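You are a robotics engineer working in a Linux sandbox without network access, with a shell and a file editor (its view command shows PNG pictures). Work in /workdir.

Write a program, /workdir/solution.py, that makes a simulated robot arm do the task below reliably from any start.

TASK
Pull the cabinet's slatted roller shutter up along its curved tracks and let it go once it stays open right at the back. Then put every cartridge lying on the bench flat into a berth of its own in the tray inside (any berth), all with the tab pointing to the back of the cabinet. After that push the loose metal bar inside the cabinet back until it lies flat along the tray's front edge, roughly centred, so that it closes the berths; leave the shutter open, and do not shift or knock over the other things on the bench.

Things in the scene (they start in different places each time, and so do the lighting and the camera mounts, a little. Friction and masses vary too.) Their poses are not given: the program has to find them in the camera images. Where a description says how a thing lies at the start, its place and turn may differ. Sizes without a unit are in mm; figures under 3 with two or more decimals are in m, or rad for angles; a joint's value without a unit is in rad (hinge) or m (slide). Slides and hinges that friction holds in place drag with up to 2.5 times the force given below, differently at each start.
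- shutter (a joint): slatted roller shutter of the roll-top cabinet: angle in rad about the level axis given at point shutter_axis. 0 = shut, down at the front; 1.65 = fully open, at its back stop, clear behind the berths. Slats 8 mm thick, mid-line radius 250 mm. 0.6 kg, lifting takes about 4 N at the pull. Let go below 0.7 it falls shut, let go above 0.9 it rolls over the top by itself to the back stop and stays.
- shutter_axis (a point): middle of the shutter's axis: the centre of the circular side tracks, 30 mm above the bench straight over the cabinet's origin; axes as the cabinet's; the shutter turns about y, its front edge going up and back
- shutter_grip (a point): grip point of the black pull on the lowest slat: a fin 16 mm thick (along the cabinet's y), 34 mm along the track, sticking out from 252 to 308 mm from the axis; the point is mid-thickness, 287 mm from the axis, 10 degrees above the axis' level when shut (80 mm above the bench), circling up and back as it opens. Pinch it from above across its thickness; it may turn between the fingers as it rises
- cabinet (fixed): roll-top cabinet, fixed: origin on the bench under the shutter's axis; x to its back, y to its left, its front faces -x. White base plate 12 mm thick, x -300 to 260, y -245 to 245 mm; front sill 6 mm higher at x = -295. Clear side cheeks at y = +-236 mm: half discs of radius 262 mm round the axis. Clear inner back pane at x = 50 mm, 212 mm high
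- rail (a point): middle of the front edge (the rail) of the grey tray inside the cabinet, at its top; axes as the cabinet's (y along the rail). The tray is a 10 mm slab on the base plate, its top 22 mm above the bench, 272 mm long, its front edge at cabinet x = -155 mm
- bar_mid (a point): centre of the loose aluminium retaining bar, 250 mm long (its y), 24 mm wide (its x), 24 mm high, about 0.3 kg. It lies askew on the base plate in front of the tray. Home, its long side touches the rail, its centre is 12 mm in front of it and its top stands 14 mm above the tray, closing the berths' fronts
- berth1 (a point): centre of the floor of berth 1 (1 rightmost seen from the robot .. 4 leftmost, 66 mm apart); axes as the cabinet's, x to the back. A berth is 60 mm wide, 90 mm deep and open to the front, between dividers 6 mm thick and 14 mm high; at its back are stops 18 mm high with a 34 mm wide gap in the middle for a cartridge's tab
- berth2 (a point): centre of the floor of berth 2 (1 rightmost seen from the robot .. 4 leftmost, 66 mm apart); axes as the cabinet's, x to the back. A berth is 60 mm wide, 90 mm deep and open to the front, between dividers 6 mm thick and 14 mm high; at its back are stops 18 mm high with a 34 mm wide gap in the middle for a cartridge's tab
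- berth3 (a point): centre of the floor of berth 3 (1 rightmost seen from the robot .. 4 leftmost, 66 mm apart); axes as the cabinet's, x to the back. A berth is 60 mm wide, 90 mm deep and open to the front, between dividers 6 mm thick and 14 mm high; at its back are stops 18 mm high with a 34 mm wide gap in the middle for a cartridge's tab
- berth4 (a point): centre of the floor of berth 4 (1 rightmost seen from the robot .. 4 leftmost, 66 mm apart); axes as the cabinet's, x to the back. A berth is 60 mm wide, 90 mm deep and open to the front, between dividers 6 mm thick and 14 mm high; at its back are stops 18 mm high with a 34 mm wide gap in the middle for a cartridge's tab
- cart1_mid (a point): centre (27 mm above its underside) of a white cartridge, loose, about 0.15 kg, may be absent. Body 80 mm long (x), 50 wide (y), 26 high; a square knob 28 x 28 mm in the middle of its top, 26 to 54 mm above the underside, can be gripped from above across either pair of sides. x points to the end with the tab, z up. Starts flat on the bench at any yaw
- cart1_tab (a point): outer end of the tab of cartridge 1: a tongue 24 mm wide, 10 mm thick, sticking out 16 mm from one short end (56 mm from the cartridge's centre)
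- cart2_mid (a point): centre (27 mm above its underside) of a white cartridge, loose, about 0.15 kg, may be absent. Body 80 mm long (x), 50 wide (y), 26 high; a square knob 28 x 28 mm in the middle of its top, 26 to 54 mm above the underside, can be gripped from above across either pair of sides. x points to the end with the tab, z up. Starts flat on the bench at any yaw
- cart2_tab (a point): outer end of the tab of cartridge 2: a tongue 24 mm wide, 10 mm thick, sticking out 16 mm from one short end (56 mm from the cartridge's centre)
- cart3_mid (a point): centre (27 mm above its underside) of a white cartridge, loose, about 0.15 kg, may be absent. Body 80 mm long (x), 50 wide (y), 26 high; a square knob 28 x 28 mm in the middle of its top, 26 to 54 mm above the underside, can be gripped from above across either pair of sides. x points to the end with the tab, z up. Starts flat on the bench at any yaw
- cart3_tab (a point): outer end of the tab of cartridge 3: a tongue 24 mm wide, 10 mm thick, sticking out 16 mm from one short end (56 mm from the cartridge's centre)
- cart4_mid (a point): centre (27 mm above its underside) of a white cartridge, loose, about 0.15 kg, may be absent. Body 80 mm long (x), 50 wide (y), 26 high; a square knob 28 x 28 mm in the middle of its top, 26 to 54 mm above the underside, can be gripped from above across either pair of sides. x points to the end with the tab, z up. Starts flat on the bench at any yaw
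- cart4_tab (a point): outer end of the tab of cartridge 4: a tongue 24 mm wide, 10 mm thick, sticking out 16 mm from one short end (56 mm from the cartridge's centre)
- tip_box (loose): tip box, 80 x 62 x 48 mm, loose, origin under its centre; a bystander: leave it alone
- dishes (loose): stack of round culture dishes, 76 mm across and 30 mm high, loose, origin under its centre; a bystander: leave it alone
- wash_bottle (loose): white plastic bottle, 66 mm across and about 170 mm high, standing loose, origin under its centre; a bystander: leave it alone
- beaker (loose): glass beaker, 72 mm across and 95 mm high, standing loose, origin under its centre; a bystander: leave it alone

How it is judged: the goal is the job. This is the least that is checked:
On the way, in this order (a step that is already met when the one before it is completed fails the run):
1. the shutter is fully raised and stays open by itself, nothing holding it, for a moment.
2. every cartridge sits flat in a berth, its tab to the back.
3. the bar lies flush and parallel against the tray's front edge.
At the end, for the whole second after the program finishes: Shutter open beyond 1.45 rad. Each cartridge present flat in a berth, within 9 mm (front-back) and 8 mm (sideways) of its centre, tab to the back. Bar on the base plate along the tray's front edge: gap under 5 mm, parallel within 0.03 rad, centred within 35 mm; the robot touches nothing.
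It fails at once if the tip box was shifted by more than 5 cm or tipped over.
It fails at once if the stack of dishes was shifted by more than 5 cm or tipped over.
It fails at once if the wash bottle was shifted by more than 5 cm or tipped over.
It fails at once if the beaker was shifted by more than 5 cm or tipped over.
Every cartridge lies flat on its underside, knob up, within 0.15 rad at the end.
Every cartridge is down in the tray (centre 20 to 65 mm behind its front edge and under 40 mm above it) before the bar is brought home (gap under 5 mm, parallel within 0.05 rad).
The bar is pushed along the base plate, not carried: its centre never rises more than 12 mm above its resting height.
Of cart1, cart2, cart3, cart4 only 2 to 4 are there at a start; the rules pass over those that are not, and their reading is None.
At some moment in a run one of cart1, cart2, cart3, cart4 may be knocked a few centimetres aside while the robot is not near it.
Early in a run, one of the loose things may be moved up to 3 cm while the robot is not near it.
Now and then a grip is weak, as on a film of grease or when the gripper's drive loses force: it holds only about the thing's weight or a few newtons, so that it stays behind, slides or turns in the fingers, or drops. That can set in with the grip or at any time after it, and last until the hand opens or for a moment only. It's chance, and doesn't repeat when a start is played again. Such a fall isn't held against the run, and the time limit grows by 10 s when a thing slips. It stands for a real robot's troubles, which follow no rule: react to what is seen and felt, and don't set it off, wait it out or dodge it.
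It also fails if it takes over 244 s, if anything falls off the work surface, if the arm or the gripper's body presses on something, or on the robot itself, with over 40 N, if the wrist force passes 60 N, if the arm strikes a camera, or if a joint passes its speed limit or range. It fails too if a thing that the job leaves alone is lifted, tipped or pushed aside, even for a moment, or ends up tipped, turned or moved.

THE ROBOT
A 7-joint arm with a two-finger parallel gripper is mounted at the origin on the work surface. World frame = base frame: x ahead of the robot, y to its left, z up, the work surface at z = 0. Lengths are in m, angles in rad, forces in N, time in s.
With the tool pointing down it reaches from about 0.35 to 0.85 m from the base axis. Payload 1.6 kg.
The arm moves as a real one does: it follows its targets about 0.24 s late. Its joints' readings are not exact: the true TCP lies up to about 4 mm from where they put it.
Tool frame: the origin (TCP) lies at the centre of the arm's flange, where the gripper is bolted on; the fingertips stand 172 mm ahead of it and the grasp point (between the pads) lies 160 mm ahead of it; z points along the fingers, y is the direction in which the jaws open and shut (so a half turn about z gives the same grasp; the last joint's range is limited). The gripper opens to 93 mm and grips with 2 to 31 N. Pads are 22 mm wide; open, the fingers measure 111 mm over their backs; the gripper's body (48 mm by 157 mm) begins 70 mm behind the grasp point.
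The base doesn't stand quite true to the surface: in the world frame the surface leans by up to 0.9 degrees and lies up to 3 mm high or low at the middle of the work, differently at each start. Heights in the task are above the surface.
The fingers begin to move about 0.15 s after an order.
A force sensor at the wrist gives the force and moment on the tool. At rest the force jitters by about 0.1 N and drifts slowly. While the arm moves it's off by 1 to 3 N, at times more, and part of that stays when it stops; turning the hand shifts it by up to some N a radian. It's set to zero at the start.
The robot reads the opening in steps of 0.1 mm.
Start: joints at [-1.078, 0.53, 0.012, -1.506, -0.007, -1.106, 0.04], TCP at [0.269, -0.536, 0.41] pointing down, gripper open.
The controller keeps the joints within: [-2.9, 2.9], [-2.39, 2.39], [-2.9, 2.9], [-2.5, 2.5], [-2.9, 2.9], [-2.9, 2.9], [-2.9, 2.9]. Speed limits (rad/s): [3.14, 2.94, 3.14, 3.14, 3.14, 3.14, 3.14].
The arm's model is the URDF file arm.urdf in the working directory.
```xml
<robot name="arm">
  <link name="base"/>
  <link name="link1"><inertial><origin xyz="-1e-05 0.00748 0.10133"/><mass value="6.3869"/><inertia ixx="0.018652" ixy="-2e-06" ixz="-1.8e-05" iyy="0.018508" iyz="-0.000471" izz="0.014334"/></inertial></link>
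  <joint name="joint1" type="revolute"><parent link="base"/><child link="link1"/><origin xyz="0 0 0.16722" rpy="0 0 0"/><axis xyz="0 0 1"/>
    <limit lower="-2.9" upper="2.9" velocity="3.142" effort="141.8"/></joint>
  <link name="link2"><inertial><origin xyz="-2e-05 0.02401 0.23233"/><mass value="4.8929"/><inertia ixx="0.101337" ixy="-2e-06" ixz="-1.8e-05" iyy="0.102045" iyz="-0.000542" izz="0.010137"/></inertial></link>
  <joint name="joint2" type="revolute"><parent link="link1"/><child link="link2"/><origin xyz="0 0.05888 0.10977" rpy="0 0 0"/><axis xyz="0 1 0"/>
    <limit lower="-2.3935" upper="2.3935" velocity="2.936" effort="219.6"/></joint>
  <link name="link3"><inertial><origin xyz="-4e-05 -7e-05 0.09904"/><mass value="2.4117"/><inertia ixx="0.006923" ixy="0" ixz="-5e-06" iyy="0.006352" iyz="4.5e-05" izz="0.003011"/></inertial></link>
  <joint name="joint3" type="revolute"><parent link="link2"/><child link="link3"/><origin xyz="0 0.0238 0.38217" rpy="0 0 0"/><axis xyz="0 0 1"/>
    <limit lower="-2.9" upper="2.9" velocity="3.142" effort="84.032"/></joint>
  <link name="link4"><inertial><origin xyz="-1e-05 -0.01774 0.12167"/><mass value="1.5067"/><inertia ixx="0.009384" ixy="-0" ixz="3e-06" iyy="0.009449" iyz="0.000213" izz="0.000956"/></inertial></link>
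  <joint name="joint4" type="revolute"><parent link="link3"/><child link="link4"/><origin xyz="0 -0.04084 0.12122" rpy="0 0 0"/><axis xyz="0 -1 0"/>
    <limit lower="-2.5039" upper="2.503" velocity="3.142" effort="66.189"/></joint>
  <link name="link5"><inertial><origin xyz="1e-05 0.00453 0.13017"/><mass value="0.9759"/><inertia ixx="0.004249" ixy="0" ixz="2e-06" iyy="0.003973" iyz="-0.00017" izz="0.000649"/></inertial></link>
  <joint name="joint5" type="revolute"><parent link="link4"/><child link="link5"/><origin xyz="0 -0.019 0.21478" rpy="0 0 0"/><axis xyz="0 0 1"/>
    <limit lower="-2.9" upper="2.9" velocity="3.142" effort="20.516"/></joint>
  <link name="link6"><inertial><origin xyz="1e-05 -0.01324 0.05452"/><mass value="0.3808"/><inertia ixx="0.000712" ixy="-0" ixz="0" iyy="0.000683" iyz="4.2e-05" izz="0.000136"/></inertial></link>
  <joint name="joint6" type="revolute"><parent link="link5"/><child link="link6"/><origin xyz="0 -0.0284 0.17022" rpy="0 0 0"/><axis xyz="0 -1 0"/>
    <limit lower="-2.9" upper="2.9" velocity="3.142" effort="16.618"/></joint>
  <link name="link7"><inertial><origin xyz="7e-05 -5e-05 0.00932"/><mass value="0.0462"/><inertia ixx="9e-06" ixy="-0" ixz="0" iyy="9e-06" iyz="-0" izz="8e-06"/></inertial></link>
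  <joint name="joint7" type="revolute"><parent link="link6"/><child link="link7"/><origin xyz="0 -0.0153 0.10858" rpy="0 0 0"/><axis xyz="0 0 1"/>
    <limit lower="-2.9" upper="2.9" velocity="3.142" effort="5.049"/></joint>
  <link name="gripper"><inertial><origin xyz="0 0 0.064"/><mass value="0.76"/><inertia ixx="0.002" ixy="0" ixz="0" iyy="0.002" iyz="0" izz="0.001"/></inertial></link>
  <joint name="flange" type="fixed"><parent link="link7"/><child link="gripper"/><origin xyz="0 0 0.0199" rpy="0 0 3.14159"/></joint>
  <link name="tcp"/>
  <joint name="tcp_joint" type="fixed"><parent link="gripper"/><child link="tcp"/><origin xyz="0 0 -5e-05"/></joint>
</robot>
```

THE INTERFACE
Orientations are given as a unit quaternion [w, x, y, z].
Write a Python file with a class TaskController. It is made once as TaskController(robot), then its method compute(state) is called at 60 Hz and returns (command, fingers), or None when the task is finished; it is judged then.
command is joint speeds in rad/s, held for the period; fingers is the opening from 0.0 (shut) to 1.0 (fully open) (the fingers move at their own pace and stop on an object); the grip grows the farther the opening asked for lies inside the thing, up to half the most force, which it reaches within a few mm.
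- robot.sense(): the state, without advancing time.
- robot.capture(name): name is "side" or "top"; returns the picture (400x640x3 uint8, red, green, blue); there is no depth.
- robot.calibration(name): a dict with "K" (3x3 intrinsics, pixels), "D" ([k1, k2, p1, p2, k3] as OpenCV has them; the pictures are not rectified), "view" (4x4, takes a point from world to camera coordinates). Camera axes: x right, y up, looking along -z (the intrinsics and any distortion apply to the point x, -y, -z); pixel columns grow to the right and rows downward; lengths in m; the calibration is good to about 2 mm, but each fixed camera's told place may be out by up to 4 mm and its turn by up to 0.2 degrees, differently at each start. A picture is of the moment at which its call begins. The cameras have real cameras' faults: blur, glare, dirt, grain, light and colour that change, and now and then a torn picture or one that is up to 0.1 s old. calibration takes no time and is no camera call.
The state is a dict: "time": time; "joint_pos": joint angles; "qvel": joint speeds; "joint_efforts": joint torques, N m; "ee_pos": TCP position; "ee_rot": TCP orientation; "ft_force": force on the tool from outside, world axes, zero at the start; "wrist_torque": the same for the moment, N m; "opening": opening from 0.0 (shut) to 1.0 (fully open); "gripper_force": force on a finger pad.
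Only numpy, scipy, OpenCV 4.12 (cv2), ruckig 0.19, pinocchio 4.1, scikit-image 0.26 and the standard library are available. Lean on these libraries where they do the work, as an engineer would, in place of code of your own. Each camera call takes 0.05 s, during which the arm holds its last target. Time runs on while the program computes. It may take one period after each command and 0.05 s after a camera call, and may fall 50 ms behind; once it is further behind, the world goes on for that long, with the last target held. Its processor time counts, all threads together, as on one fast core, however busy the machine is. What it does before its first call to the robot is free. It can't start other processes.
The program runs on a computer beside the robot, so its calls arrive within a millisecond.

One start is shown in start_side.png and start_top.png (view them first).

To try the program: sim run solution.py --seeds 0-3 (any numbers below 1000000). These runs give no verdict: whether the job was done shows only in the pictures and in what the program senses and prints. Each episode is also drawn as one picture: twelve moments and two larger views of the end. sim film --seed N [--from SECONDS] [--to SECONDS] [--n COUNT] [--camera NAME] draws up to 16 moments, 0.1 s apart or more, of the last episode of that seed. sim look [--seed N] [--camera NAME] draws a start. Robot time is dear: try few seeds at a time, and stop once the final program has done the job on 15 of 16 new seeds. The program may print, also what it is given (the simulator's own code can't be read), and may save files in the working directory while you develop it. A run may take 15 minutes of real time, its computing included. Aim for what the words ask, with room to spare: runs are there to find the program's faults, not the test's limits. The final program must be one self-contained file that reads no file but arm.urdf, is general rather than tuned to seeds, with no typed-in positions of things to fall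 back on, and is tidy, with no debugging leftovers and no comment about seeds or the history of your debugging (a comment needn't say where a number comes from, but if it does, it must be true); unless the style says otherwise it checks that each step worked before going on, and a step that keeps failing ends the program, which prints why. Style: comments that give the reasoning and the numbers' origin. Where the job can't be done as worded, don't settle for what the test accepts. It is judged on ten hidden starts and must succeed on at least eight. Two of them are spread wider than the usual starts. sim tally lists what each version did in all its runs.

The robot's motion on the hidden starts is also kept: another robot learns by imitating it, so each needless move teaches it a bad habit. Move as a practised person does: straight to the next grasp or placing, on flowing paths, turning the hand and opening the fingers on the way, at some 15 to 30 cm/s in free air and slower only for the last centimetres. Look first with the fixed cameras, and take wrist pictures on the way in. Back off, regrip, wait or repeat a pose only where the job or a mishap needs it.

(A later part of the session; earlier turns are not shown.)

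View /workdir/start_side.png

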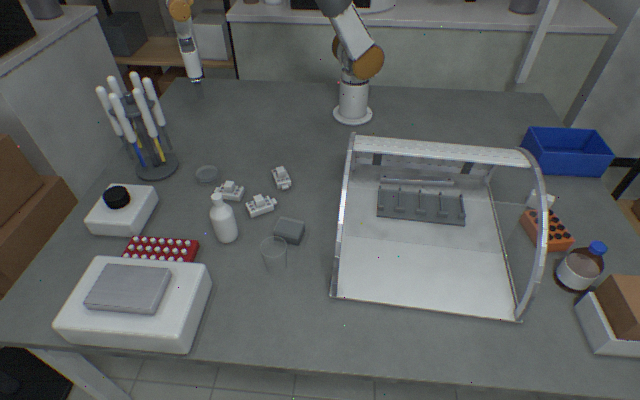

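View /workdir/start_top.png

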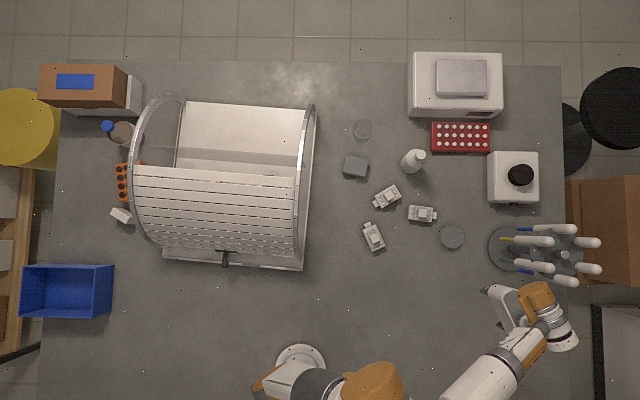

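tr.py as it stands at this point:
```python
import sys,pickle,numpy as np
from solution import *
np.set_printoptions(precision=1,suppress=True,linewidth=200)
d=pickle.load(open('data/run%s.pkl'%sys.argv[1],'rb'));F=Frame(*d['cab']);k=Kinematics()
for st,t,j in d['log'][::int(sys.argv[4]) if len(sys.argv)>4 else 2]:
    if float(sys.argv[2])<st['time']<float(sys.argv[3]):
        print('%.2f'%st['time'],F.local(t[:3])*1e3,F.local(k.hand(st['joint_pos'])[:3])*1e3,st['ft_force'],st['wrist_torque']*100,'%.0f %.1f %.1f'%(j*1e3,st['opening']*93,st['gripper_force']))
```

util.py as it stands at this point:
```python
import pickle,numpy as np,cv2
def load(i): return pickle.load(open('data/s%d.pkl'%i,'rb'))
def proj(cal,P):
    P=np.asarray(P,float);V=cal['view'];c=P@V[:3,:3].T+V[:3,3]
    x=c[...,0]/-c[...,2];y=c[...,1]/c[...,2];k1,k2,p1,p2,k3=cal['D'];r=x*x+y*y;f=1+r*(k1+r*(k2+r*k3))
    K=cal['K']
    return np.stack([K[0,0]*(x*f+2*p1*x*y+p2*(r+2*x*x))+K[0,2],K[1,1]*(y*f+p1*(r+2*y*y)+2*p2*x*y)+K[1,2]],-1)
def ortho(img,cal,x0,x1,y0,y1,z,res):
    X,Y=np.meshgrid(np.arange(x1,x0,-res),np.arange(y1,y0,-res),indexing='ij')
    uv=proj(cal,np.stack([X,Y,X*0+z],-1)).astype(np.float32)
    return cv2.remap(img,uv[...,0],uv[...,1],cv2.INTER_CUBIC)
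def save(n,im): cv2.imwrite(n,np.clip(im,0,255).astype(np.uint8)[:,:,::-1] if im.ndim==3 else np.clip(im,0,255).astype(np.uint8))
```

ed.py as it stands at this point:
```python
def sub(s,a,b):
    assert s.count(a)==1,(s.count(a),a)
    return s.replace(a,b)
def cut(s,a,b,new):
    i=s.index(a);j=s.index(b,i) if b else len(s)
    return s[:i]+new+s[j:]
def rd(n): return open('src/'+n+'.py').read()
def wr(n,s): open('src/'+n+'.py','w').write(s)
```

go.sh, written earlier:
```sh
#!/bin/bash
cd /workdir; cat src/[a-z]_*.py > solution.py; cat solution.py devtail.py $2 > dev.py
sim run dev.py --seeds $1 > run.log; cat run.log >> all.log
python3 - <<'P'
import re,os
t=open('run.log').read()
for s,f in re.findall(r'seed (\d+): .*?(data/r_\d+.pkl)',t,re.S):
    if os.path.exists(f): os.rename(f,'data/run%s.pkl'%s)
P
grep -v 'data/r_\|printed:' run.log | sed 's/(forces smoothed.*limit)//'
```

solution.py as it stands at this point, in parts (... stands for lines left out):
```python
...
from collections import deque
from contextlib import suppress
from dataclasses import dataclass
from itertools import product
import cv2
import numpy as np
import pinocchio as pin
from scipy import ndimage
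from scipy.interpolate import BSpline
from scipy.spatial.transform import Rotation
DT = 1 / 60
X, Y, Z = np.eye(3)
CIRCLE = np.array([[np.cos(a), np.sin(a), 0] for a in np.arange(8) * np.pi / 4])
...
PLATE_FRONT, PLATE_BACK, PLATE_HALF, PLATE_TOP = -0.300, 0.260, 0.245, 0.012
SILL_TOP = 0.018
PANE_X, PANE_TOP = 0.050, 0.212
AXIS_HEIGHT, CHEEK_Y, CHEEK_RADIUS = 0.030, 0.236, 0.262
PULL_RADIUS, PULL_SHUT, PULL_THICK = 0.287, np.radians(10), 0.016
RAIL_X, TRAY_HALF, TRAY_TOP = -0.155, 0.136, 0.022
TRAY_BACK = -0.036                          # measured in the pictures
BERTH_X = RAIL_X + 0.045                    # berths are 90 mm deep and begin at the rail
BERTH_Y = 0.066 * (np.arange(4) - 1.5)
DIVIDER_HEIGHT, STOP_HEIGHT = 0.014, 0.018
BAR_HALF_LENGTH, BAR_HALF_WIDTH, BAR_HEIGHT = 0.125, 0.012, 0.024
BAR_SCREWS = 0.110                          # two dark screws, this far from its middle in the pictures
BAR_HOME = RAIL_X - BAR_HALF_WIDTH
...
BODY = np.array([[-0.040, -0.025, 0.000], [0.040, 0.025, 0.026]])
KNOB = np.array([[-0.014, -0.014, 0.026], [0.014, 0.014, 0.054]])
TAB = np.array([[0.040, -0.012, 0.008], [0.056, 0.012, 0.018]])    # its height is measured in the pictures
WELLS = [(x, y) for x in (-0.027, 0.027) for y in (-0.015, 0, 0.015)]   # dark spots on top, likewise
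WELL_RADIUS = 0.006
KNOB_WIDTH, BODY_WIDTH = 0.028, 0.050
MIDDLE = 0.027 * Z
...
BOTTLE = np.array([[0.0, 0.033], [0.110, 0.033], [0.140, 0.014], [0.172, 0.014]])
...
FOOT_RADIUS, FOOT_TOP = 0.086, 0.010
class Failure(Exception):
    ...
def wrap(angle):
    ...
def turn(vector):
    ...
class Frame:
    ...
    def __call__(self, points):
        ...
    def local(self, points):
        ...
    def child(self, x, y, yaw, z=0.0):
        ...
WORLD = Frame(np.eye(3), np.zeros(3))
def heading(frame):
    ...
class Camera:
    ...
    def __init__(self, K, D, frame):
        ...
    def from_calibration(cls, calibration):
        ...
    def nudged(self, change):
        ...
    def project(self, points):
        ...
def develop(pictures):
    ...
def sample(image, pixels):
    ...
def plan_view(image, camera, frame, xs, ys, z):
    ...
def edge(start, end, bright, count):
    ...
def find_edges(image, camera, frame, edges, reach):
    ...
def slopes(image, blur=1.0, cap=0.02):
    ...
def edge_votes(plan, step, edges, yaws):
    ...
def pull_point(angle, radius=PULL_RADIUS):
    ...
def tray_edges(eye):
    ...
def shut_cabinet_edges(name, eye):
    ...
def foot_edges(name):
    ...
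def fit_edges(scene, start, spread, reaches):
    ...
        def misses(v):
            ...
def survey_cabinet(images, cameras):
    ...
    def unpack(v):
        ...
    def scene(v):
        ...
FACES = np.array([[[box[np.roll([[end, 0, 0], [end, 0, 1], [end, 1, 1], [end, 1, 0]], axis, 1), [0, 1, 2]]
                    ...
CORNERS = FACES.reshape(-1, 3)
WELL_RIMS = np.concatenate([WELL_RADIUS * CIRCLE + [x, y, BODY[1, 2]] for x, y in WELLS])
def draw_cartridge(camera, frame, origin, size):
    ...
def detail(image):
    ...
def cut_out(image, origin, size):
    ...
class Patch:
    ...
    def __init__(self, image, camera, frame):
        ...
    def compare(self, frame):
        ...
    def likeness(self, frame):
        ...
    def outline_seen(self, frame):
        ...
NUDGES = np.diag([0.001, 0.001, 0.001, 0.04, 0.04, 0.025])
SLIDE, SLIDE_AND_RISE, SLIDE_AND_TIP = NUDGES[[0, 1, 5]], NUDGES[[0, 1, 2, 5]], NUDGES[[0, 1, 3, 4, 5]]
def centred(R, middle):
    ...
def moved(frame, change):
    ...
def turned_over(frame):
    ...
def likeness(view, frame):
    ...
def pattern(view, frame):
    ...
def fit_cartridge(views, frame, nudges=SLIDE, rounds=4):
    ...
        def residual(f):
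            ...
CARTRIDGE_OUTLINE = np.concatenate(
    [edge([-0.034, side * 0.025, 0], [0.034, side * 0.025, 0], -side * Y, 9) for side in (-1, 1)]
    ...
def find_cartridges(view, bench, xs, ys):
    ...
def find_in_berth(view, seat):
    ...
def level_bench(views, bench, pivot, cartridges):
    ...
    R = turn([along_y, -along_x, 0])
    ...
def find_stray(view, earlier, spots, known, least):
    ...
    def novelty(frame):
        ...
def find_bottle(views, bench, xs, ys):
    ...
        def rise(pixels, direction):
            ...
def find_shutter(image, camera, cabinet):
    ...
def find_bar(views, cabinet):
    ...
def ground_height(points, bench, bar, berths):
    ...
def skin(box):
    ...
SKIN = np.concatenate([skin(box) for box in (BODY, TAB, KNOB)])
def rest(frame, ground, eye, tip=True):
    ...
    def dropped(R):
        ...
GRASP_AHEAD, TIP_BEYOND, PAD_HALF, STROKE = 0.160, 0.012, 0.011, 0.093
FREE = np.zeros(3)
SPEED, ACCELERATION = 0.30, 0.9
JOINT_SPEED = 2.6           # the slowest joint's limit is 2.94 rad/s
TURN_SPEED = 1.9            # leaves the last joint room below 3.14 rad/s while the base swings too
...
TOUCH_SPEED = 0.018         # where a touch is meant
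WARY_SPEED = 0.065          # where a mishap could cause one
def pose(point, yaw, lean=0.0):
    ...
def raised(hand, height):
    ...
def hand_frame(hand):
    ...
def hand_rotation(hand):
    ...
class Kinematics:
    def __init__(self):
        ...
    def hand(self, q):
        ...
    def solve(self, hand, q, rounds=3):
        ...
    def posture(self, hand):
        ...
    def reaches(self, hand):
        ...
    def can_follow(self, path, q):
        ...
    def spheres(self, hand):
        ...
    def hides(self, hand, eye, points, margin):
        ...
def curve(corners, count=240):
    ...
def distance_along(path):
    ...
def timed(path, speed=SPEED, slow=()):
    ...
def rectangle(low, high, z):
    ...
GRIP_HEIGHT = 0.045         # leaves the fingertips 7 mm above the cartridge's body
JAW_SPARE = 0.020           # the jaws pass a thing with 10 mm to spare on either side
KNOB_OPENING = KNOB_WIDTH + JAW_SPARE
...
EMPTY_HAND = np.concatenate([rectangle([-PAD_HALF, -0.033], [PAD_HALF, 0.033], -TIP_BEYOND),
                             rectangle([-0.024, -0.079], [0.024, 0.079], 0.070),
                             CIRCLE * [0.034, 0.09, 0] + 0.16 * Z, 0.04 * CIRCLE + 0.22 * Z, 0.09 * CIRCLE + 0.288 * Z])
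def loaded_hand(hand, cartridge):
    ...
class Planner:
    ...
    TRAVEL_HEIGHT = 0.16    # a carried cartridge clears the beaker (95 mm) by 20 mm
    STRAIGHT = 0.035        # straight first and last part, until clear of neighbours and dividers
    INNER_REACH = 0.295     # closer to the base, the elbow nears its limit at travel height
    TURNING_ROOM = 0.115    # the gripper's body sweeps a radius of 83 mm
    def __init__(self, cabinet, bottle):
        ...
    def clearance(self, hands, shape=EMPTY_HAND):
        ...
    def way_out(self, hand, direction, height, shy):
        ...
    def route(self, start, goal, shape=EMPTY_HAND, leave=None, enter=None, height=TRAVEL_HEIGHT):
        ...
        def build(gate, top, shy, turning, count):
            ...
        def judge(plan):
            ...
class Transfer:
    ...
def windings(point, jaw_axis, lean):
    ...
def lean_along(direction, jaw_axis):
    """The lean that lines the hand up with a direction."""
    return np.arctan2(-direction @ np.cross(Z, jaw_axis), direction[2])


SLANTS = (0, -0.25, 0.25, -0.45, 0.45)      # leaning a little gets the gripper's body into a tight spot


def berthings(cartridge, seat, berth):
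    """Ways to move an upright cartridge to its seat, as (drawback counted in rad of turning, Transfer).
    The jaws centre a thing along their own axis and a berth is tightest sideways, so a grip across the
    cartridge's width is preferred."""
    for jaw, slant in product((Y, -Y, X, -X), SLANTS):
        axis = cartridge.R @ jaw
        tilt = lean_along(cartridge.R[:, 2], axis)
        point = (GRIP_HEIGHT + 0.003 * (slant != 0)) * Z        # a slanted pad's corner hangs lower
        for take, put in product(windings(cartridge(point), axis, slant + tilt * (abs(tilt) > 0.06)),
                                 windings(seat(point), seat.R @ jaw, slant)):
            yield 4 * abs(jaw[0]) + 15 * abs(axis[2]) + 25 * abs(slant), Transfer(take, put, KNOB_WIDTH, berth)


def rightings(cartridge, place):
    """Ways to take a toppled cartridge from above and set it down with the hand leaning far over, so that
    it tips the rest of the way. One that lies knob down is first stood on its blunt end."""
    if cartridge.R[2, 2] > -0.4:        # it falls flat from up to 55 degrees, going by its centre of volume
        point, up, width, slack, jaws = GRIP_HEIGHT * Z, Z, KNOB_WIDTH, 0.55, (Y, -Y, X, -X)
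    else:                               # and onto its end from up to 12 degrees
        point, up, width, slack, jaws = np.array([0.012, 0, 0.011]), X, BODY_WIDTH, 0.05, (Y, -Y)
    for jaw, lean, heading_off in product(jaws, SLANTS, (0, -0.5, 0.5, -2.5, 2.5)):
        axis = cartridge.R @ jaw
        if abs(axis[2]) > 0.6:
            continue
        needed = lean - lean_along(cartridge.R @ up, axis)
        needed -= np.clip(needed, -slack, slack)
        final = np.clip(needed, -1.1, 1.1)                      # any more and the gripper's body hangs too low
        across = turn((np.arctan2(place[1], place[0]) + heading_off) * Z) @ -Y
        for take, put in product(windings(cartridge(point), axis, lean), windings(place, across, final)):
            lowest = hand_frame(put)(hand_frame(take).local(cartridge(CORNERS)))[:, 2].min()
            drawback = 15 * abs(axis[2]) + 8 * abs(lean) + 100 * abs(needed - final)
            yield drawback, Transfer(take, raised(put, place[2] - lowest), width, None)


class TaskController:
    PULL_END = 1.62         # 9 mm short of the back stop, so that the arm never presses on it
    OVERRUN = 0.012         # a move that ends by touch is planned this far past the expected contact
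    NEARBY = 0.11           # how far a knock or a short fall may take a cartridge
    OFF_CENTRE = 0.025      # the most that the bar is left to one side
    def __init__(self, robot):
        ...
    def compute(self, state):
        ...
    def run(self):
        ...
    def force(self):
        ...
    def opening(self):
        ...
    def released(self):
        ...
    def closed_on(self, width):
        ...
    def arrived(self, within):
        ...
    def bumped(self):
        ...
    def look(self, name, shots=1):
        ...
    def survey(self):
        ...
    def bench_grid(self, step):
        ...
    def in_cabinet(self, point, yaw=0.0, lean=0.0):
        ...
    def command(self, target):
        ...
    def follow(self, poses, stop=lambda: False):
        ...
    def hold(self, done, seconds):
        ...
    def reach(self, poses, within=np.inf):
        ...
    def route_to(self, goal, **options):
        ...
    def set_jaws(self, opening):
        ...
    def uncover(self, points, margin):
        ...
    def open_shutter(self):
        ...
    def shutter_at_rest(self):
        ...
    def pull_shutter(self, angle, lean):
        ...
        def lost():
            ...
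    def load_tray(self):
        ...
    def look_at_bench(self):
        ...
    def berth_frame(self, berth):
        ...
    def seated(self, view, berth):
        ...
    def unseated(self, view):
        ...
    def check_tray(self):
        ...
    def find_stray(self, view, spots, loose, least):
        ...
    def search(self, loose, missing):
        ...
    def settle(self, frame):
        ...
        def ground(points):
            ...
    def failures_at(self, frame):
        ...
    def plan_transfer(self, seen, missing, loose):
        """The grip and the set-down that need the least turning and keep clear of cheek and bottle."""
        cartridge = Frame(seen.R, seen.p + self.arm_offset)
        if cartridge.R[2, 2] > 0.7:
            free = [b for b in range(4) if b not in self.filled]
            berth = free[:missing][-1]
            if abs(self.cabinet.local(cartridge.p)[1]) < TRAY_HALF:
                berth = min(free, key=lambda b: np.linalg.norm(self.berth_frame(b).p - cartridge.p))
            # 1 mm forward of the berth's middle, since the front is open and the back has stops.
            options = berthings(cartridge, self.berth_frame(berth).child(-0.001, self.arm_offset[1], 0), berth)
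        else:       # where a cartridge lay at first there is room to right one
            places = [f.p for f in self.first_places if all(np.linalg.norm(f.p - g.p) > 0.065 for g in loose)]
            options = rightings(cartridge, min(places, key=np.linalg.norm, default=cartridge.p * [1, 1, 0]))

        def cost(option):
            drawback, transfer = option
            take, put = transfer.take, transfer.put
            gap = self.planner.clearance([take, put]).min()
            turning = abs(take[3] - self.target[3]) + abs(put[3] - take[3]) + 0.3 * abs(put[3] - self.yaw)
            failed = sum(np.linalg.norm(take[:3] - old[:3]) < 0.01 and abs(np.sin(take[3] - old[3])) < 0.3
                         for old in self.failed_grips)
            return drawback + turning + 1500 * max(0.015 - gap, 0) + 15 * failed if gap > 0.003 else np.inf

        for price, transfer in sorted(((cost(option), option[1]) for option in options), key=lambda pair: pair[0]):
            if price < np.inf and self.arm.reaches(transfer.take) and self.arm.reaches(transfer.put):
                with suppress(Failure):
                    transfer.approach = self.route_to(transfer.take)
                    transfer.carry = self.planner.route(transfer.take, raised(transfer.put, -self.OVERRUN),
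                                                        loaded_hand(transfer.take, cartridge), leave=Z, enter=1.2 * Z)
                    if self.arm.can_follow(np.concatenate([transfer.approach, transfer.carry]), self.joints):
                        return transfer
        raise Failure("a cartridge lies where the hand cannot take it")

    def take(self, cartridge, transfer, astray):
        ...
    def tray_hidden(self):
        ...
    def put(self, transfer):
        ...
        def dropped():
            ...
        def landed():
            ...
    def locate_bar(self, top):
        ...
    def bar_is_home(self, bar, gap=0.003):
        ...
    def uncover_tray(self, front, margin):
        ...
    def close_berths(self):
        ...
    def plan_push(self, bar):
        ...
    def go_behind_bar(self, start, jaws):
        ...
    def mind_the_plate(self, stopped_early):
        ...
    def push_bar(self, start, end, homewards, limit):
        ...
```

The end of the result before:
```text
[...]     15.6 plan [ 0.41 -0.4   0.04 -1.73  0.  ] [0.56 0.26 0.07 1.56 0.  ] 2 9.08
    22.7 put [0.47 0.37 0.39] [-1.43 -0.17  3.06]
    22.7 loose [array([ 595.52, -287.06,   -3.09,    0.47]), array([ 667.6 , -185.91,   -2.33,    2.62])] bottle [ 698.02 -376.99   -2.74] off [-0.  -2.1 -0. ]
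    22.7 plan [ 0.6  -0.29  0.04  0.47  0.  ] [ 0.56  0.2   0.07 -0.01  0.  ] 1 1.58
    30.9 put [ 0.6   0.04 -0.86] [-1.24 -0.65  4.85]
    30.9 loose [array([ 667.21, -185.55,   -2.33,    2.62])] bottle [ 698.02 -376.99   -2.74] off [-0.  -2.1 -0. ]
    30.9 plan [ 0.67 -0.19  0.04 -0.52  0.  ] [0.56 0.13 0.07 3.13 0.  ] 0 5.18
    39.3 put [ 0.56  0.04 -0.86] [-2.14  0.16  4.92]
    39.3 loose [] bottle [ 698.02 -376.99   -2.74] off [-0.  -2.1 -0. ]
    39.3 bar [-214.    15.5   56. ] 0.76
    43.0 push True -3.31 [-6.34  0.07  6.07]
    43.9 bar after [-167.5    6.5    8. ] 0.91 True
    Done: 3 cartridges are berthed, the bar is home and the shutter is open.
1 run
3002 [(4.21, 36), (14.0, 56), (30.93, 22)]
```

```bash
cd /workdir && python3 tr.py 3002 10.2 14.3 5; python3 - <<'P'
from util import *
from solution import *
d=pickle.load(open('data/run3002.pkl','rb'));k=d['cams']['top'];c=Camera(k[0],k[1],Frame(k[2],k[3]));T=[]
for t0 in (6.9,11.7,15.6,22.7):
    im=np.mean([p for t,n,p in d['pics'] if n=='top' and abs(t-t0)<.15],0).astype(np.float32)
    T.append(cv2.resize(cv2.getRectSubPix(im,(70,70),tuple(c.project(np.array([.42,-.39,.03])))),None,fx=6,fy=6,interpolation=cv2.INTER_CUBIC))
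save('a.png',np.hstack(T))
P
```

View /workdir/a.png

```text
10.23 [-252.4 -662.7  121.9] [-238.4 -633.8  190.2] [-0.3 -0.   0.3] [-1.2  0.7  0.3] 48 48.0 0.0
10.42 [-252.8 -663.5  118.2] [-247.9 -654.8  143.2] [ 0.2  0.2 -0.9] [-3.6  0.8 -0. ] 48 48.0 0.0
10.50 [-252.7 -663.5  125. ] [-250.9 -658.3  128.7] [-0.5  0.5 -1.3] [-1.5  1.8 -0.3] 48 48.0 0.0
10.58 [-252.7 -663.5  138. ] [-251.8 -660.3  123.3] [ 0.4 -0.  -0.9] [-1.9 -0.1 -0.5] 48 48.0 0.0
10.67 [-252.6 -663.4  150.2] [-252.2 -661.3  124.6] [-0.1 -0.6 -0.6] [-0.4 -0.5 -0.3] 48 48.0 0.0
10.75 [-254.2 -664.3  157.3] [-252.3 -661.9  131.7] [-0.3  0.5  0.2] [-0.3  1.4 -0.2] 48 48.0 0.0
10.83 [-262.1 -668.5  163.1] [-251.6 -663.1  142.3] [ 0.8  0.9 -0.1] [ 0.3 -1.3  0.1] 48 48.0 0.0
10.92 [-276.7 -676.2  166.8] [-252.2 -664.5  151.7] [1.2 0.3 0. ] [ 1.3 -3.3  0.2] 48 48.0 0.0
11.00 [-296.9 -686.9  168.3] [-256.8 -667.   158.5] [ 1.2  0.5 -0.3] [ 3.4 -3.4  0.1] 48 48.0 0.0
11.08 [-318.8 -698.5  168.1] [-266.2 -672.7  163.4] [ 0.5  0.5 -0.2] [ 1.6 -5.2  0.2] 48 48.0 0.0
11.17 [-340.6 -710.1  167. ] [-281.5 -680.7  166.1] [-0.5  0.3  0.7] [ 1.8 -3.5  0.3] 48 48.0 0.0
11.25 [-362.5 -721.7  165.7] [-300.4 -690.4  167.6] [-0.2  0.2  0.2] [ 1.5 -1.1 -0. ] 48 48.0 0.0
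11.33 [-381.7 -731.9  164.6] [-320.7 -701.3  168.1] [0.5 0.4 0.3] [ 0.1  0.1 -0.6] 48 48.0 0.0
11.42 [-395.5 -739.1  163.9] [-341.8 -712.5  167.6] [-0.2 -0.5  0.3] [-0.9  1.6 -0.7] 48 48.0 0.0
11.50 [-403.7 -743.5  163.4] [-362.  -723.1  166.7] [-1.1 -0.2  0.7] [-0.3  3.1 -0.9] 48 48.0 0.0
11.58 [-406.5 -744.9  163.2] [-379.3 -731.9  165.8] [-0.4 -0.3  0.5] [-2.3  4.2 -0. ] 48 48.0 0.0
11.67 [-406.5 -744.9  163.2] [-392.2 -738.5  165. ] [-0.1 -0.2  0.5] [-2.6  4.8 -0.5] 48 48.0 0.0
12.30 [-406.1 -744.6  163.2] [-406.1 -745.1  163.5] [ 0.5 -0.1  0.1] [-0.   0.8 -0.4] 48 48.0 0.0
12.38 [-401.6 -741.3  163.1] [-406.3 -745.2  163.5] [ 0.1 -0.1 -0.2] [-0.3  0.7 -0.1] 48 48.0 0.0
12.47 [-392.3 -734.3  162.9] [-406.2 -745.1  163.4] [ 0.  -0.2  0.1] [-1.8  2.7 -0.2] 48 48.0 0.0
12.55 [-378.  -723.5  162.6] [-404.3 -743.5  163. ] [-1.   0.4 -0.4] [-3.1  3.4  0.6] 48 48.0 0.0
12.63 [-359.2 -709.3  162.2] [-398.4 -739.   162.4] [-1.  -0.4 -0.1] [-2.7  4.3 -0.1] 48 48.0 0.0
12.72 [-339.4 -694.4  161.8] [-387.9 -731.2  162.3] [-0.6 -1.   0.7] [-1.4  3.2 -0. ] 48 48.0 0.0
12.80 [-319.7 -679.5  160.8] [-373.1 -720.4  162.3] [-0.8 -1.   0.9] [-1.4  2.1  0. ] 48 48.0 0.0
12.88 [-300.3 -664.9  156.2] [-355.7 -707.7  162.1] [-0.9 -2.1 -0.1] [-1.1  1.  -0.3] 48 48.0 0.0
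12.97 [-283.5 -652.3  147.1] [-336.9 -693.9  161.6] [ 0.6 -1.7  0.6] [-0.2  0.3 -0.1] 48 48.0 0.0
13.05 [-271.3 -643.1  134.3] [-317.5 -680.   159.7] [-0.3 -1.   0.8] [ 0.8 -0.8  0.3] 48 48.0 0.0
13.13 [-263.  -636.8  117.6] [-299.3 -666.7  154.4] [-0.8 -0.3  0.2] [ 1.7 -3.1 -0. ] 48 48.0 0.0
13.27 [-258.6 -633.5   99.3] [-276.6 -649.4  137.8] [ 0.2  0.3 -0.4] [ 2.  -4.3 -0.1] 48 48.0 0.0
13.35 [-257.4 -632.5   86.2] [-268.4 -642.   125. ] [0.3 1.3 0.1] [ 3.6 -2.  -0. ] 48 48.0 0.0
13.43 [-257.2 -632.4   78.5] [-263.1 -637.9  111.9] [-0.1  0.2 -0.3] [ 1.6 -2.1 -0.2] 48 48.0 0.0
13.52 [-257.2 -632.4   73.1] [-260.2 -635.2   98.9] [ 0.3 -0.2 -0.7] [ 0.5 -1.5 -0. ] 48 48.0 0.0
13.60 [-257.2 -632.4   67.8] [-258.9 -633.6   87.9] [-0.3 -0.1 -1. ] [ 0.3 -0.3  0.1] 48 48.0 0.0
13.68 [-257.2 -632.4   62.4] [-258.2 -633.1   80. ] [-0.5 -0.1  0.5] [ 1.  -0.2  0.1] 48 48.0 0.0
13.77 [-257.3 -632.4   58. ] [-257.5 -633.1   74. ] [-0.5  0.3  0.2] [-0.1  0.2  0.2] 48 48.0 0.0
13.85 [-257.3 -632.4   54.7] [-257.1 -633.2   68.6] [0.1 0.3 0.4] [ 0.6 -0.5  0.2] 48 48.0 0.0
13.93 [-257.3 -632.4   51.3] [-257.  -633.    63.6] [-0.2 -0.5 -0.4] [0.5 0.1 0. ] 48 48.0 0.0
14.02 [-257.4 -632.9   66. ] [-257.2 -634.    61.8] [-7.1  5.  50.3] [246.9 112.4  22.9] 48 48.0 25.1
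14.10 [-257.4 -632.9   66. ] [-257.4 -635.1   62.2] [-4.6  3.  24.2] [133.7  67.5  13.2] 48 48.0 12.2
14.18 [-257.4 -632.9   66. ] [-257.2 -634.4   62.7] [-0.2  0.1 -0.4] [ 1.  -1.1  0.5] 48 48.0 0.0
14.27 [-257.4 -632.9   67.1] [-257.4 -633.5   63.5] [ 0.2 -0.1 -0.3] [ 0.9 -0.4  0.5] 48 48.0 0.0
```

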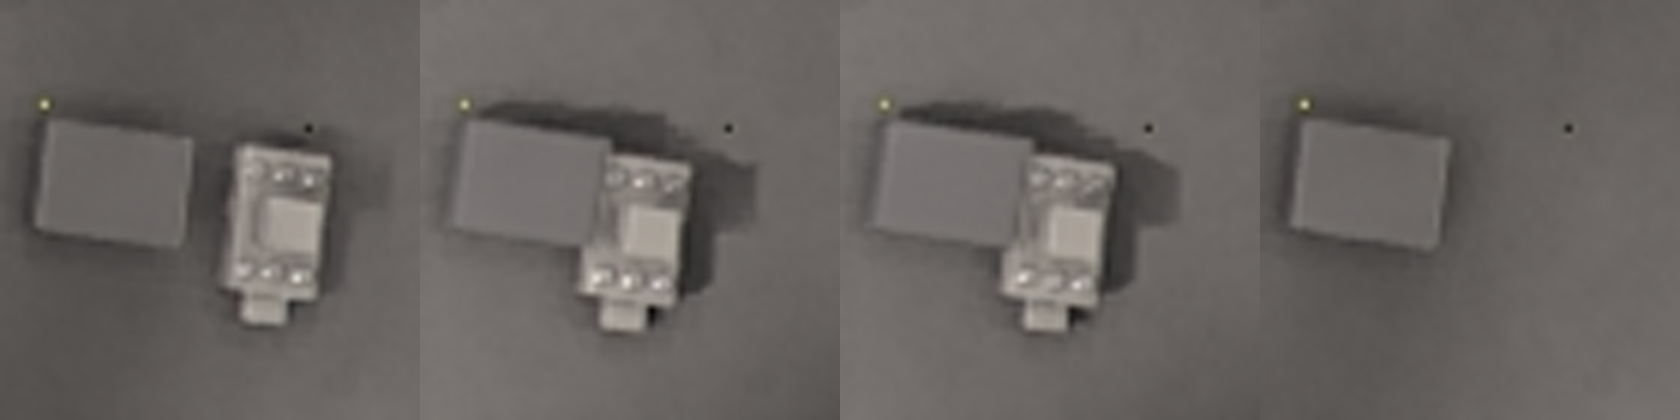

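```bash
cd /workdir && python3 - <<'P'
from ed import *
s=rd('f_job')
s=sub(s,'def berthings(cartridge, seat, berth):','def berthings(cartridge, seat, berth, hemmed_in):')
s=sub(s,'''    cartridge's width is preferred."""''','''    cartridge's width is preferred. But if it may be `hemmed_in` by a bystander, a grip along its length
    is, since the open fingers (66 mm over their backs) then stay within its own outline."""''')
s=sub(s,'''        for take, put in product(windings(cartridge(point), axis, slant + tilt''','''        drawback = (8 * abs(jaw[1]) if hemmed_in else 4 * abs(jaw[0])) + 15 * abs(axis[2]) + 25 * abs(slant)
        for take, put in product(windings(cartridge(point), axis, slant + tilt''')
s=sub(s,'yield 4 * abs(jaw[0]) + 15 * abs(axis[2]) + 25 * abs(slant), Transfer','yield drawback, Transfer')
s=sub(s,'''            options = berthings(cartridge, self.berth_frame(berth).child(-0.001, self.arm_offset[1], 0), berth)
''','''            seat = self.berth_frame(berth).child(-0.001, self.arm_offset[1], 0)
            shifted = all(np.linalg.norm((seen.p - first.p)[:2]) > 0.01 for first in self.first_places)
            options = berthings(cartridge, seat, berth, shifted and abs(self.cabinet.local(seen.p)[1]) > PLATE_HALF)
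''')
wr('f_job',s)
P
./go.sh 3002,3005 | grep -v 'drawn\|loose' | cut -c1-150
```

```text
seed 3002: ran (41.57 s, 0.65 s of it while the program computed)
  peaks : {'wrist_N': 20.36, 'joint_speed': 0.67}
    0.0 survey [ 0.67  0.23 -0.  ] -0.01 3 [-2.18 -1.56 -1.22]
    7.0 plan [ 0.41 -0.43  0.04 -0.15  0.  ] [0.56 0.26 0.07 3.13 0.  ] 2 4.42
    The cartridge has moved.
    11.8 settle [ 409.77 -395.02   -4.45] [-0.01 -0.    1.  ] 0.54 [(array([-0.01, -0.  ,  1.  ]), 0.54), (array([-0.01, -0.  ,  1.  ]), 0.54), (array
    11.8 plan [ 0.41 -0.4   0.04 -1.73  0.  ] [0.56 0.26 0.07 1.56 0.  ] 2 5.12
    19.0 put [0.54 0.16 0.39] [-1.04 -0.04  2.13]
    19.0 plan [ 0.6  -0.29  0.04  0.48  0.  ] [ 0.56  0.2   0.07 -0.01  0.  ] 1 1.58
    22.9 berth 2 -2.88 1.40 0.00 0.41
    27.1 put [ 0.65  0.11 -0.87] [-0.92 -0.66  4.87]
    27.2 plan [ 0.67 -0.19  0.04 -0.52  0.  ] [0.56 0.13 0.07 3.13 0.  ] 0 5.18
    30.9 berth 1 -3.19 -0.09 -0.01 0.40
    30.9 berth 2 -3.43 0.89 0.01 0.41
    35.5 put [ 0.58  0.06 -0.62] [-1.08 -0.03  2.28]
    35.5 bar [-214.    15.5   56. ] 0.76
    37.4 berth 0 -5.64 0.03 -0.00 0.49
    37.4 berth 1 -3.15 -0.73 0.00 0.43
    37.4 berth 2 -2.79 0.60 0.02 0.40
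    39.2 push True -3.31 [-6.61 -0.25  5.84]
    40.1 berth 0 -5.79 -0.49 -0.01 0.41
    40.1 berth 1 -2.55 -0.53 0.00 0.45
    40.1 berth 2 -2.71 0.92 0.01 0.37
    40.1 bar after [-167.5    6.5    0. ] 0.91 True
    Done: 3 cartridges are berthed, the bar is home and the shutter is open.
seed 3005: stopped at 124.32 s: the program stopped with an error, or used up its computing time (124.32 s, 17.82 s of it while the program computed)
  peaks : {'wrist_N': 41.15, 'joint_speed': 0.69}
    0.0 survey [0.66 0.27 0.  ] 0.03 2 [-0.43 -0.62]
    7.1 plan [ 0.43 -0.13  0.05  1.    0.  ] [0.55 0.23 0.07 0.03 0.  ] 1 2.16
    14.1 put [ 0.66 -0.01  2.22] [-0.8  -0.6   7.02]
    14.1 plan [ 0.57 -0.08  0.04  1.69  0.  ] [0.55 0.16 0.07 0.03 0.  ] 0 3.50
    17.6 berth 1 -2.24 -1.79 -0.00 0.57
    21.5 put [0.79 0.21 1.06] [ 1.15 -0.86  3.03]
    21.5 bar [-211.   14.   -8.] 0.56
    23.4 berth 0 0.28 -0.99 -0.01 0.60
    23.4 berth 1 -2.11 -1.87 -0.00 0.56
    24.9 push True -0.37 [-5.87  1.67  4.46]
    25.8 berth 0 -14.82 -6.11 0.01 0.52
    25.8 berth 1 -1.99 -1.80 -0.00 0.55
    25.8 berth 0 -14.77 -6.03 0.01 0.49
    25.8 berth 1 -2.09 -1.84 0.00 0.55
    The cartridge in berth 1 is not seated.
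    25.8 bar after [-173.5    3.5  -48. ] 0.84 True
    25.8 pattern 0.13
    25.8 bar [-175.    2.  -48.] 0.64
    25.8 settle [533.58 152.49  38.51] [ 0.03 -0.04  1.  ] 0.47 [(array([-0.  , -0.27,  0.96]), 0.33), (array([-0.01, -0.3 ,  0.95]), 0.27), (array([ 
    25.8 plan [ 0.54  0.16  0.08  0.11 -0.13] [0.55 0.16 0.07 0.03 0.  ] 0 3.13
    30.0 put [ 0.22 -0.38 23.22] [-2.64 -0.86  3.92]
    The cartridge landed too high in berth 1.
    31.5 pattern 0.09
    31.5 bar [-175.     3.5  -40. ] 0.53
    31.5 settle [553.76 162.62  44.52] [0.02 0.14 0.99] 0.64 [(array([-0.01,  0.01,  1.  ]), 0.61), (array([-0.2 ,  0.06,  0.98]), 0.61), (array([-0.0
    31.5 plan [0.56 0.16 0.07 0.05 0.  ] [0.55 0.16 0.07 0.03 0.  ] 0 1.98
    The fingers did not close squarely on the cartridge.
    The hand met something on its way.
    38.5 bar [-175.    2.  -48.] 0.64
    38.5 settle [465.25 174.67  66.52] [ 0.04  1.   -0.05] 0.29 [(array([ 0.01,  1.  , -0.02]), 0.28), (array([ 0.01,  1.  , -0.02]), 0.29), (array([ 
    38.5 plan [ 0.51  0.17  0.06 -0.04  0.  ] [ 0.43 -0.13  0.05  2.2   1.04] None 3.82
    The hand met something on its way.
    44.9 pattern 1.15
    44.9 bar [-175.    2.  -48.] 0.65
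    44.9 settle [493.58 210.97  97.58] [-0.41  0.12  0.91] 0.33 [(array([0.56, 0.02, 0.83]), 0.09), (array([0.56, 0.02, 0.83]), 0.08), (array([0.52, 0
    44.9 plan [ 0.51  0.21  0.14  0.04 -0.42] [0.55 0.16 0.07 0.03 0.  ] 0 2.46
    The fingers did not close squarely on the cartridge.
    52.0 pattern 1.40
    52.0 bar [-175.    2.  -48.] 0.65
    52.0 settle [492.49 211.22  97.38] [-0.43  0.14  0.89] 0.33 [(array([0.56, 0.01, 0.83]), 0.09), (array([0.56, 0.01, 0.83]), 0.07), (array([0.53, 0
    52.0 plan [0.51 0.21 0.14 1.66 0.16] [0.55 0.16 0.07 1.6  0.  ] 0 11.98
    The fingers did not close squarely on the cartridge.
    59.6 bar [-175.    2.  -48.] 0.65
    59.6 settle [489.79 145.76  82.18] [ 0.99 -0.12 -0.09] 0.22 [(array([ 1.  , -0.01,  0.  ]), 0.19), (array([ 1.  , -0.01,  0.  ]), 0.18), (array([ 
    59.6 plan [0.48 0.19 0.08 1.85 0.  ] [ 0.43 -0.13  0.06  2.2   1.02] None 1.60
    The fingers did not close squarely on the cartridge.
    66.6 bar [-175.    2.  -48.] 0.64
    66.6 settle [466.46 175.22  66.16] [ 0.04  1.   -0.02] 0.29 [(array([ 0.  ,  1.  , -0.01]), 0.28), (array([ 0.  ,  1.  , -0.03]), 0.29), (array([ 
    66.6 plan [0.51 0.17 0.06 3.1  0.  ] [ 0.43 -0.13  0.05 -0.3  -1.05] None 19.16
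    The hand met something on its way.
    73.1 pattern 0.52
    73.1 bar [-175.     3.5  -48. ] 0.63
    73.1 settle [472.98 328.72  41.69] [-0.03 -0.1   0.99] 0.22 [(array([ 0.  , -0.15,  0.99]), 0.22), (array([ 0.  , -0.03,  1.  ]), 0.14), (array([ 
    73.1 plan [0.47 0.33 0.09 1.54 0.  ] [0.54 0.36 0.07 0.03 0.  ] 3 5.77
    The fingers did not close squarely on the cartridge.
    79.9 settle [318.75 515.53  53.46] [ 0.98  0.13 -0.12] 0.31 [(array([1.  , 0.01, 0.01]), 0.2), (array([1.  , 0.01, 0.01]), 0.14), (array([1.  , 0.
    79.9 plan [0.28 0.48 0.05 0.72 0.  ] [ 0.43 -0.13  0.06  0.2  -1.01] None 1.96
    The fingers did not close squarely on the cartridge.
    85.0 bar [-175.    2.  -48.] 0.64
    85.0 settle [466.22 175.71  66.2 ] [ 0.03  1.   -0.04] 0.27 [(array([ 0.01,  1.  , -0.01]), 0.27), (array([ 0.01,  1.  , -0.01]), 0.26), (array([ 
    85.0 plan [ 0.51  0.17  0.06 -0.03  0.  ] [ 0.43 -0.13  0.05  2.2   1.03] None 34.00
    The hand met something on its way.
    92.5 bar [-175.     3.5  -48. ] 0.63
    92.5 settle [463.14 174.51  72.29] [-0.1  -0.98 -0.18] 0.31 [(array([-0.  , -1.  , -0.01]), 0.28), (array([-0.  , -1.  , -0.01]), 0.27), (array([-
    92.5 plan [ 0.51  0.17  0.06 -0.01  0.  ] [ 0.43 -0.13  0.05  2.2   1.03] None 48.57
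    The hand met something on its way.
    99.3 bar [-175.    2.  -48.] 0.65
    99.3 settle [462.9  174.64  70.77] [ 0.06  0.98 -0.2 ] 0.31 [(array([ 0.01,  1.  , -0.01]), 0.22), (array([ 0.01,  1.  , -0.01]), 0.24), (array([ 
    99.3 plan [0.51 0.17 0.06 0.01 0.  ] [ 0.43 -0.13  0.05  2.2   1.03] None 63.71
    The hand met something on its way.
    The fingers did not close squarely on the cartridge.
    106.5 pattern 1.26
    106.5 bar [-175.    2.  -48.] 0.64
    106.5 settle [502.1  206.1  123.87] [-0.49 -0.21 -0.85] 0.10 [(array([ 0.  , -0.05, -1.  ]), 0.0), (array([ 0.26, -0.01, -0.97]), 0.0), (array([ 0
    106.5 plan [ 0.5   0.22  0.09  0.13 -0.45] [ 0.43 -0.13  0.05  2.2   1.07] None 13.25
    The fingers did not close squarely on the cartridge.
    113.6 pattern 0.23
    113.6 bar [-175.    2.  -48.] 0.66
    113.6 settle [291.65 476.48  11.03] [-0.02  0.11  0.99] 0.42 [(array([-0.01,  0.02,  1.  ]), 0.42), (array([-0.01,  0.02,  1.  ]), 0.43), (array([
    113.6 plan [0.29 0.48 0.05 0.77 0.  ] [0.55 0.16 0.07 0.03 0.  ] 0 1.09
    119.4 put [0.63 0.49 1.55] [0.24 0.37 3.08]
    121.0 berth 0 2.40 -0.42 -0.02 0.61
    121.0 berth 1 -2.05 -1.95 -0.00 0.56
    121.0 bar [-175.    2.  -48.] 0.64
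    122.3 berth 0 2.68 -0.70 -0.02 0.62
    122.3 berth 1 -2.08 -1.83 -0.00 0.55
    123.3 push True -0.36Traceback (most recent call last):
      File "/workdir/dev.py", line 1529, in compute
        pickle.dump(dict(log=s.log,pics=s.pics,cab=(s.cabinet.R,s.cabinet.p),cams={n:(k.K,k.D,k.frame.R,k.frame.p) for n,k in s.cameras.items()}),open
        ~~~~~~~~~~~^^^^^^^^^^^^^^^^^^^^^^^^^^^^^^^^^^^^^^^^^^^^^^^^^^^^^^^^^^^^^^^^^^^^^^^^^^^^^^^^^^^^^^^^^^^^^^^^^^^^^^^^^^^^^^^^^^^^^^^^^^^^^^^^^^^
    OSError: [Errno 27] File too large
     [-6.75  1.09  5.34]
    124.2 berth 0 3.58 -0.47 -0.02 0.56
    124.2 berth 1 -2.22 -2.23 -0.00 0.46
    124.2 bar after [-167.5    2.     0. ] 0.89 True
    Done: 2 cartridges are berthed, the bar is home and the shutter is open.
2 run
```

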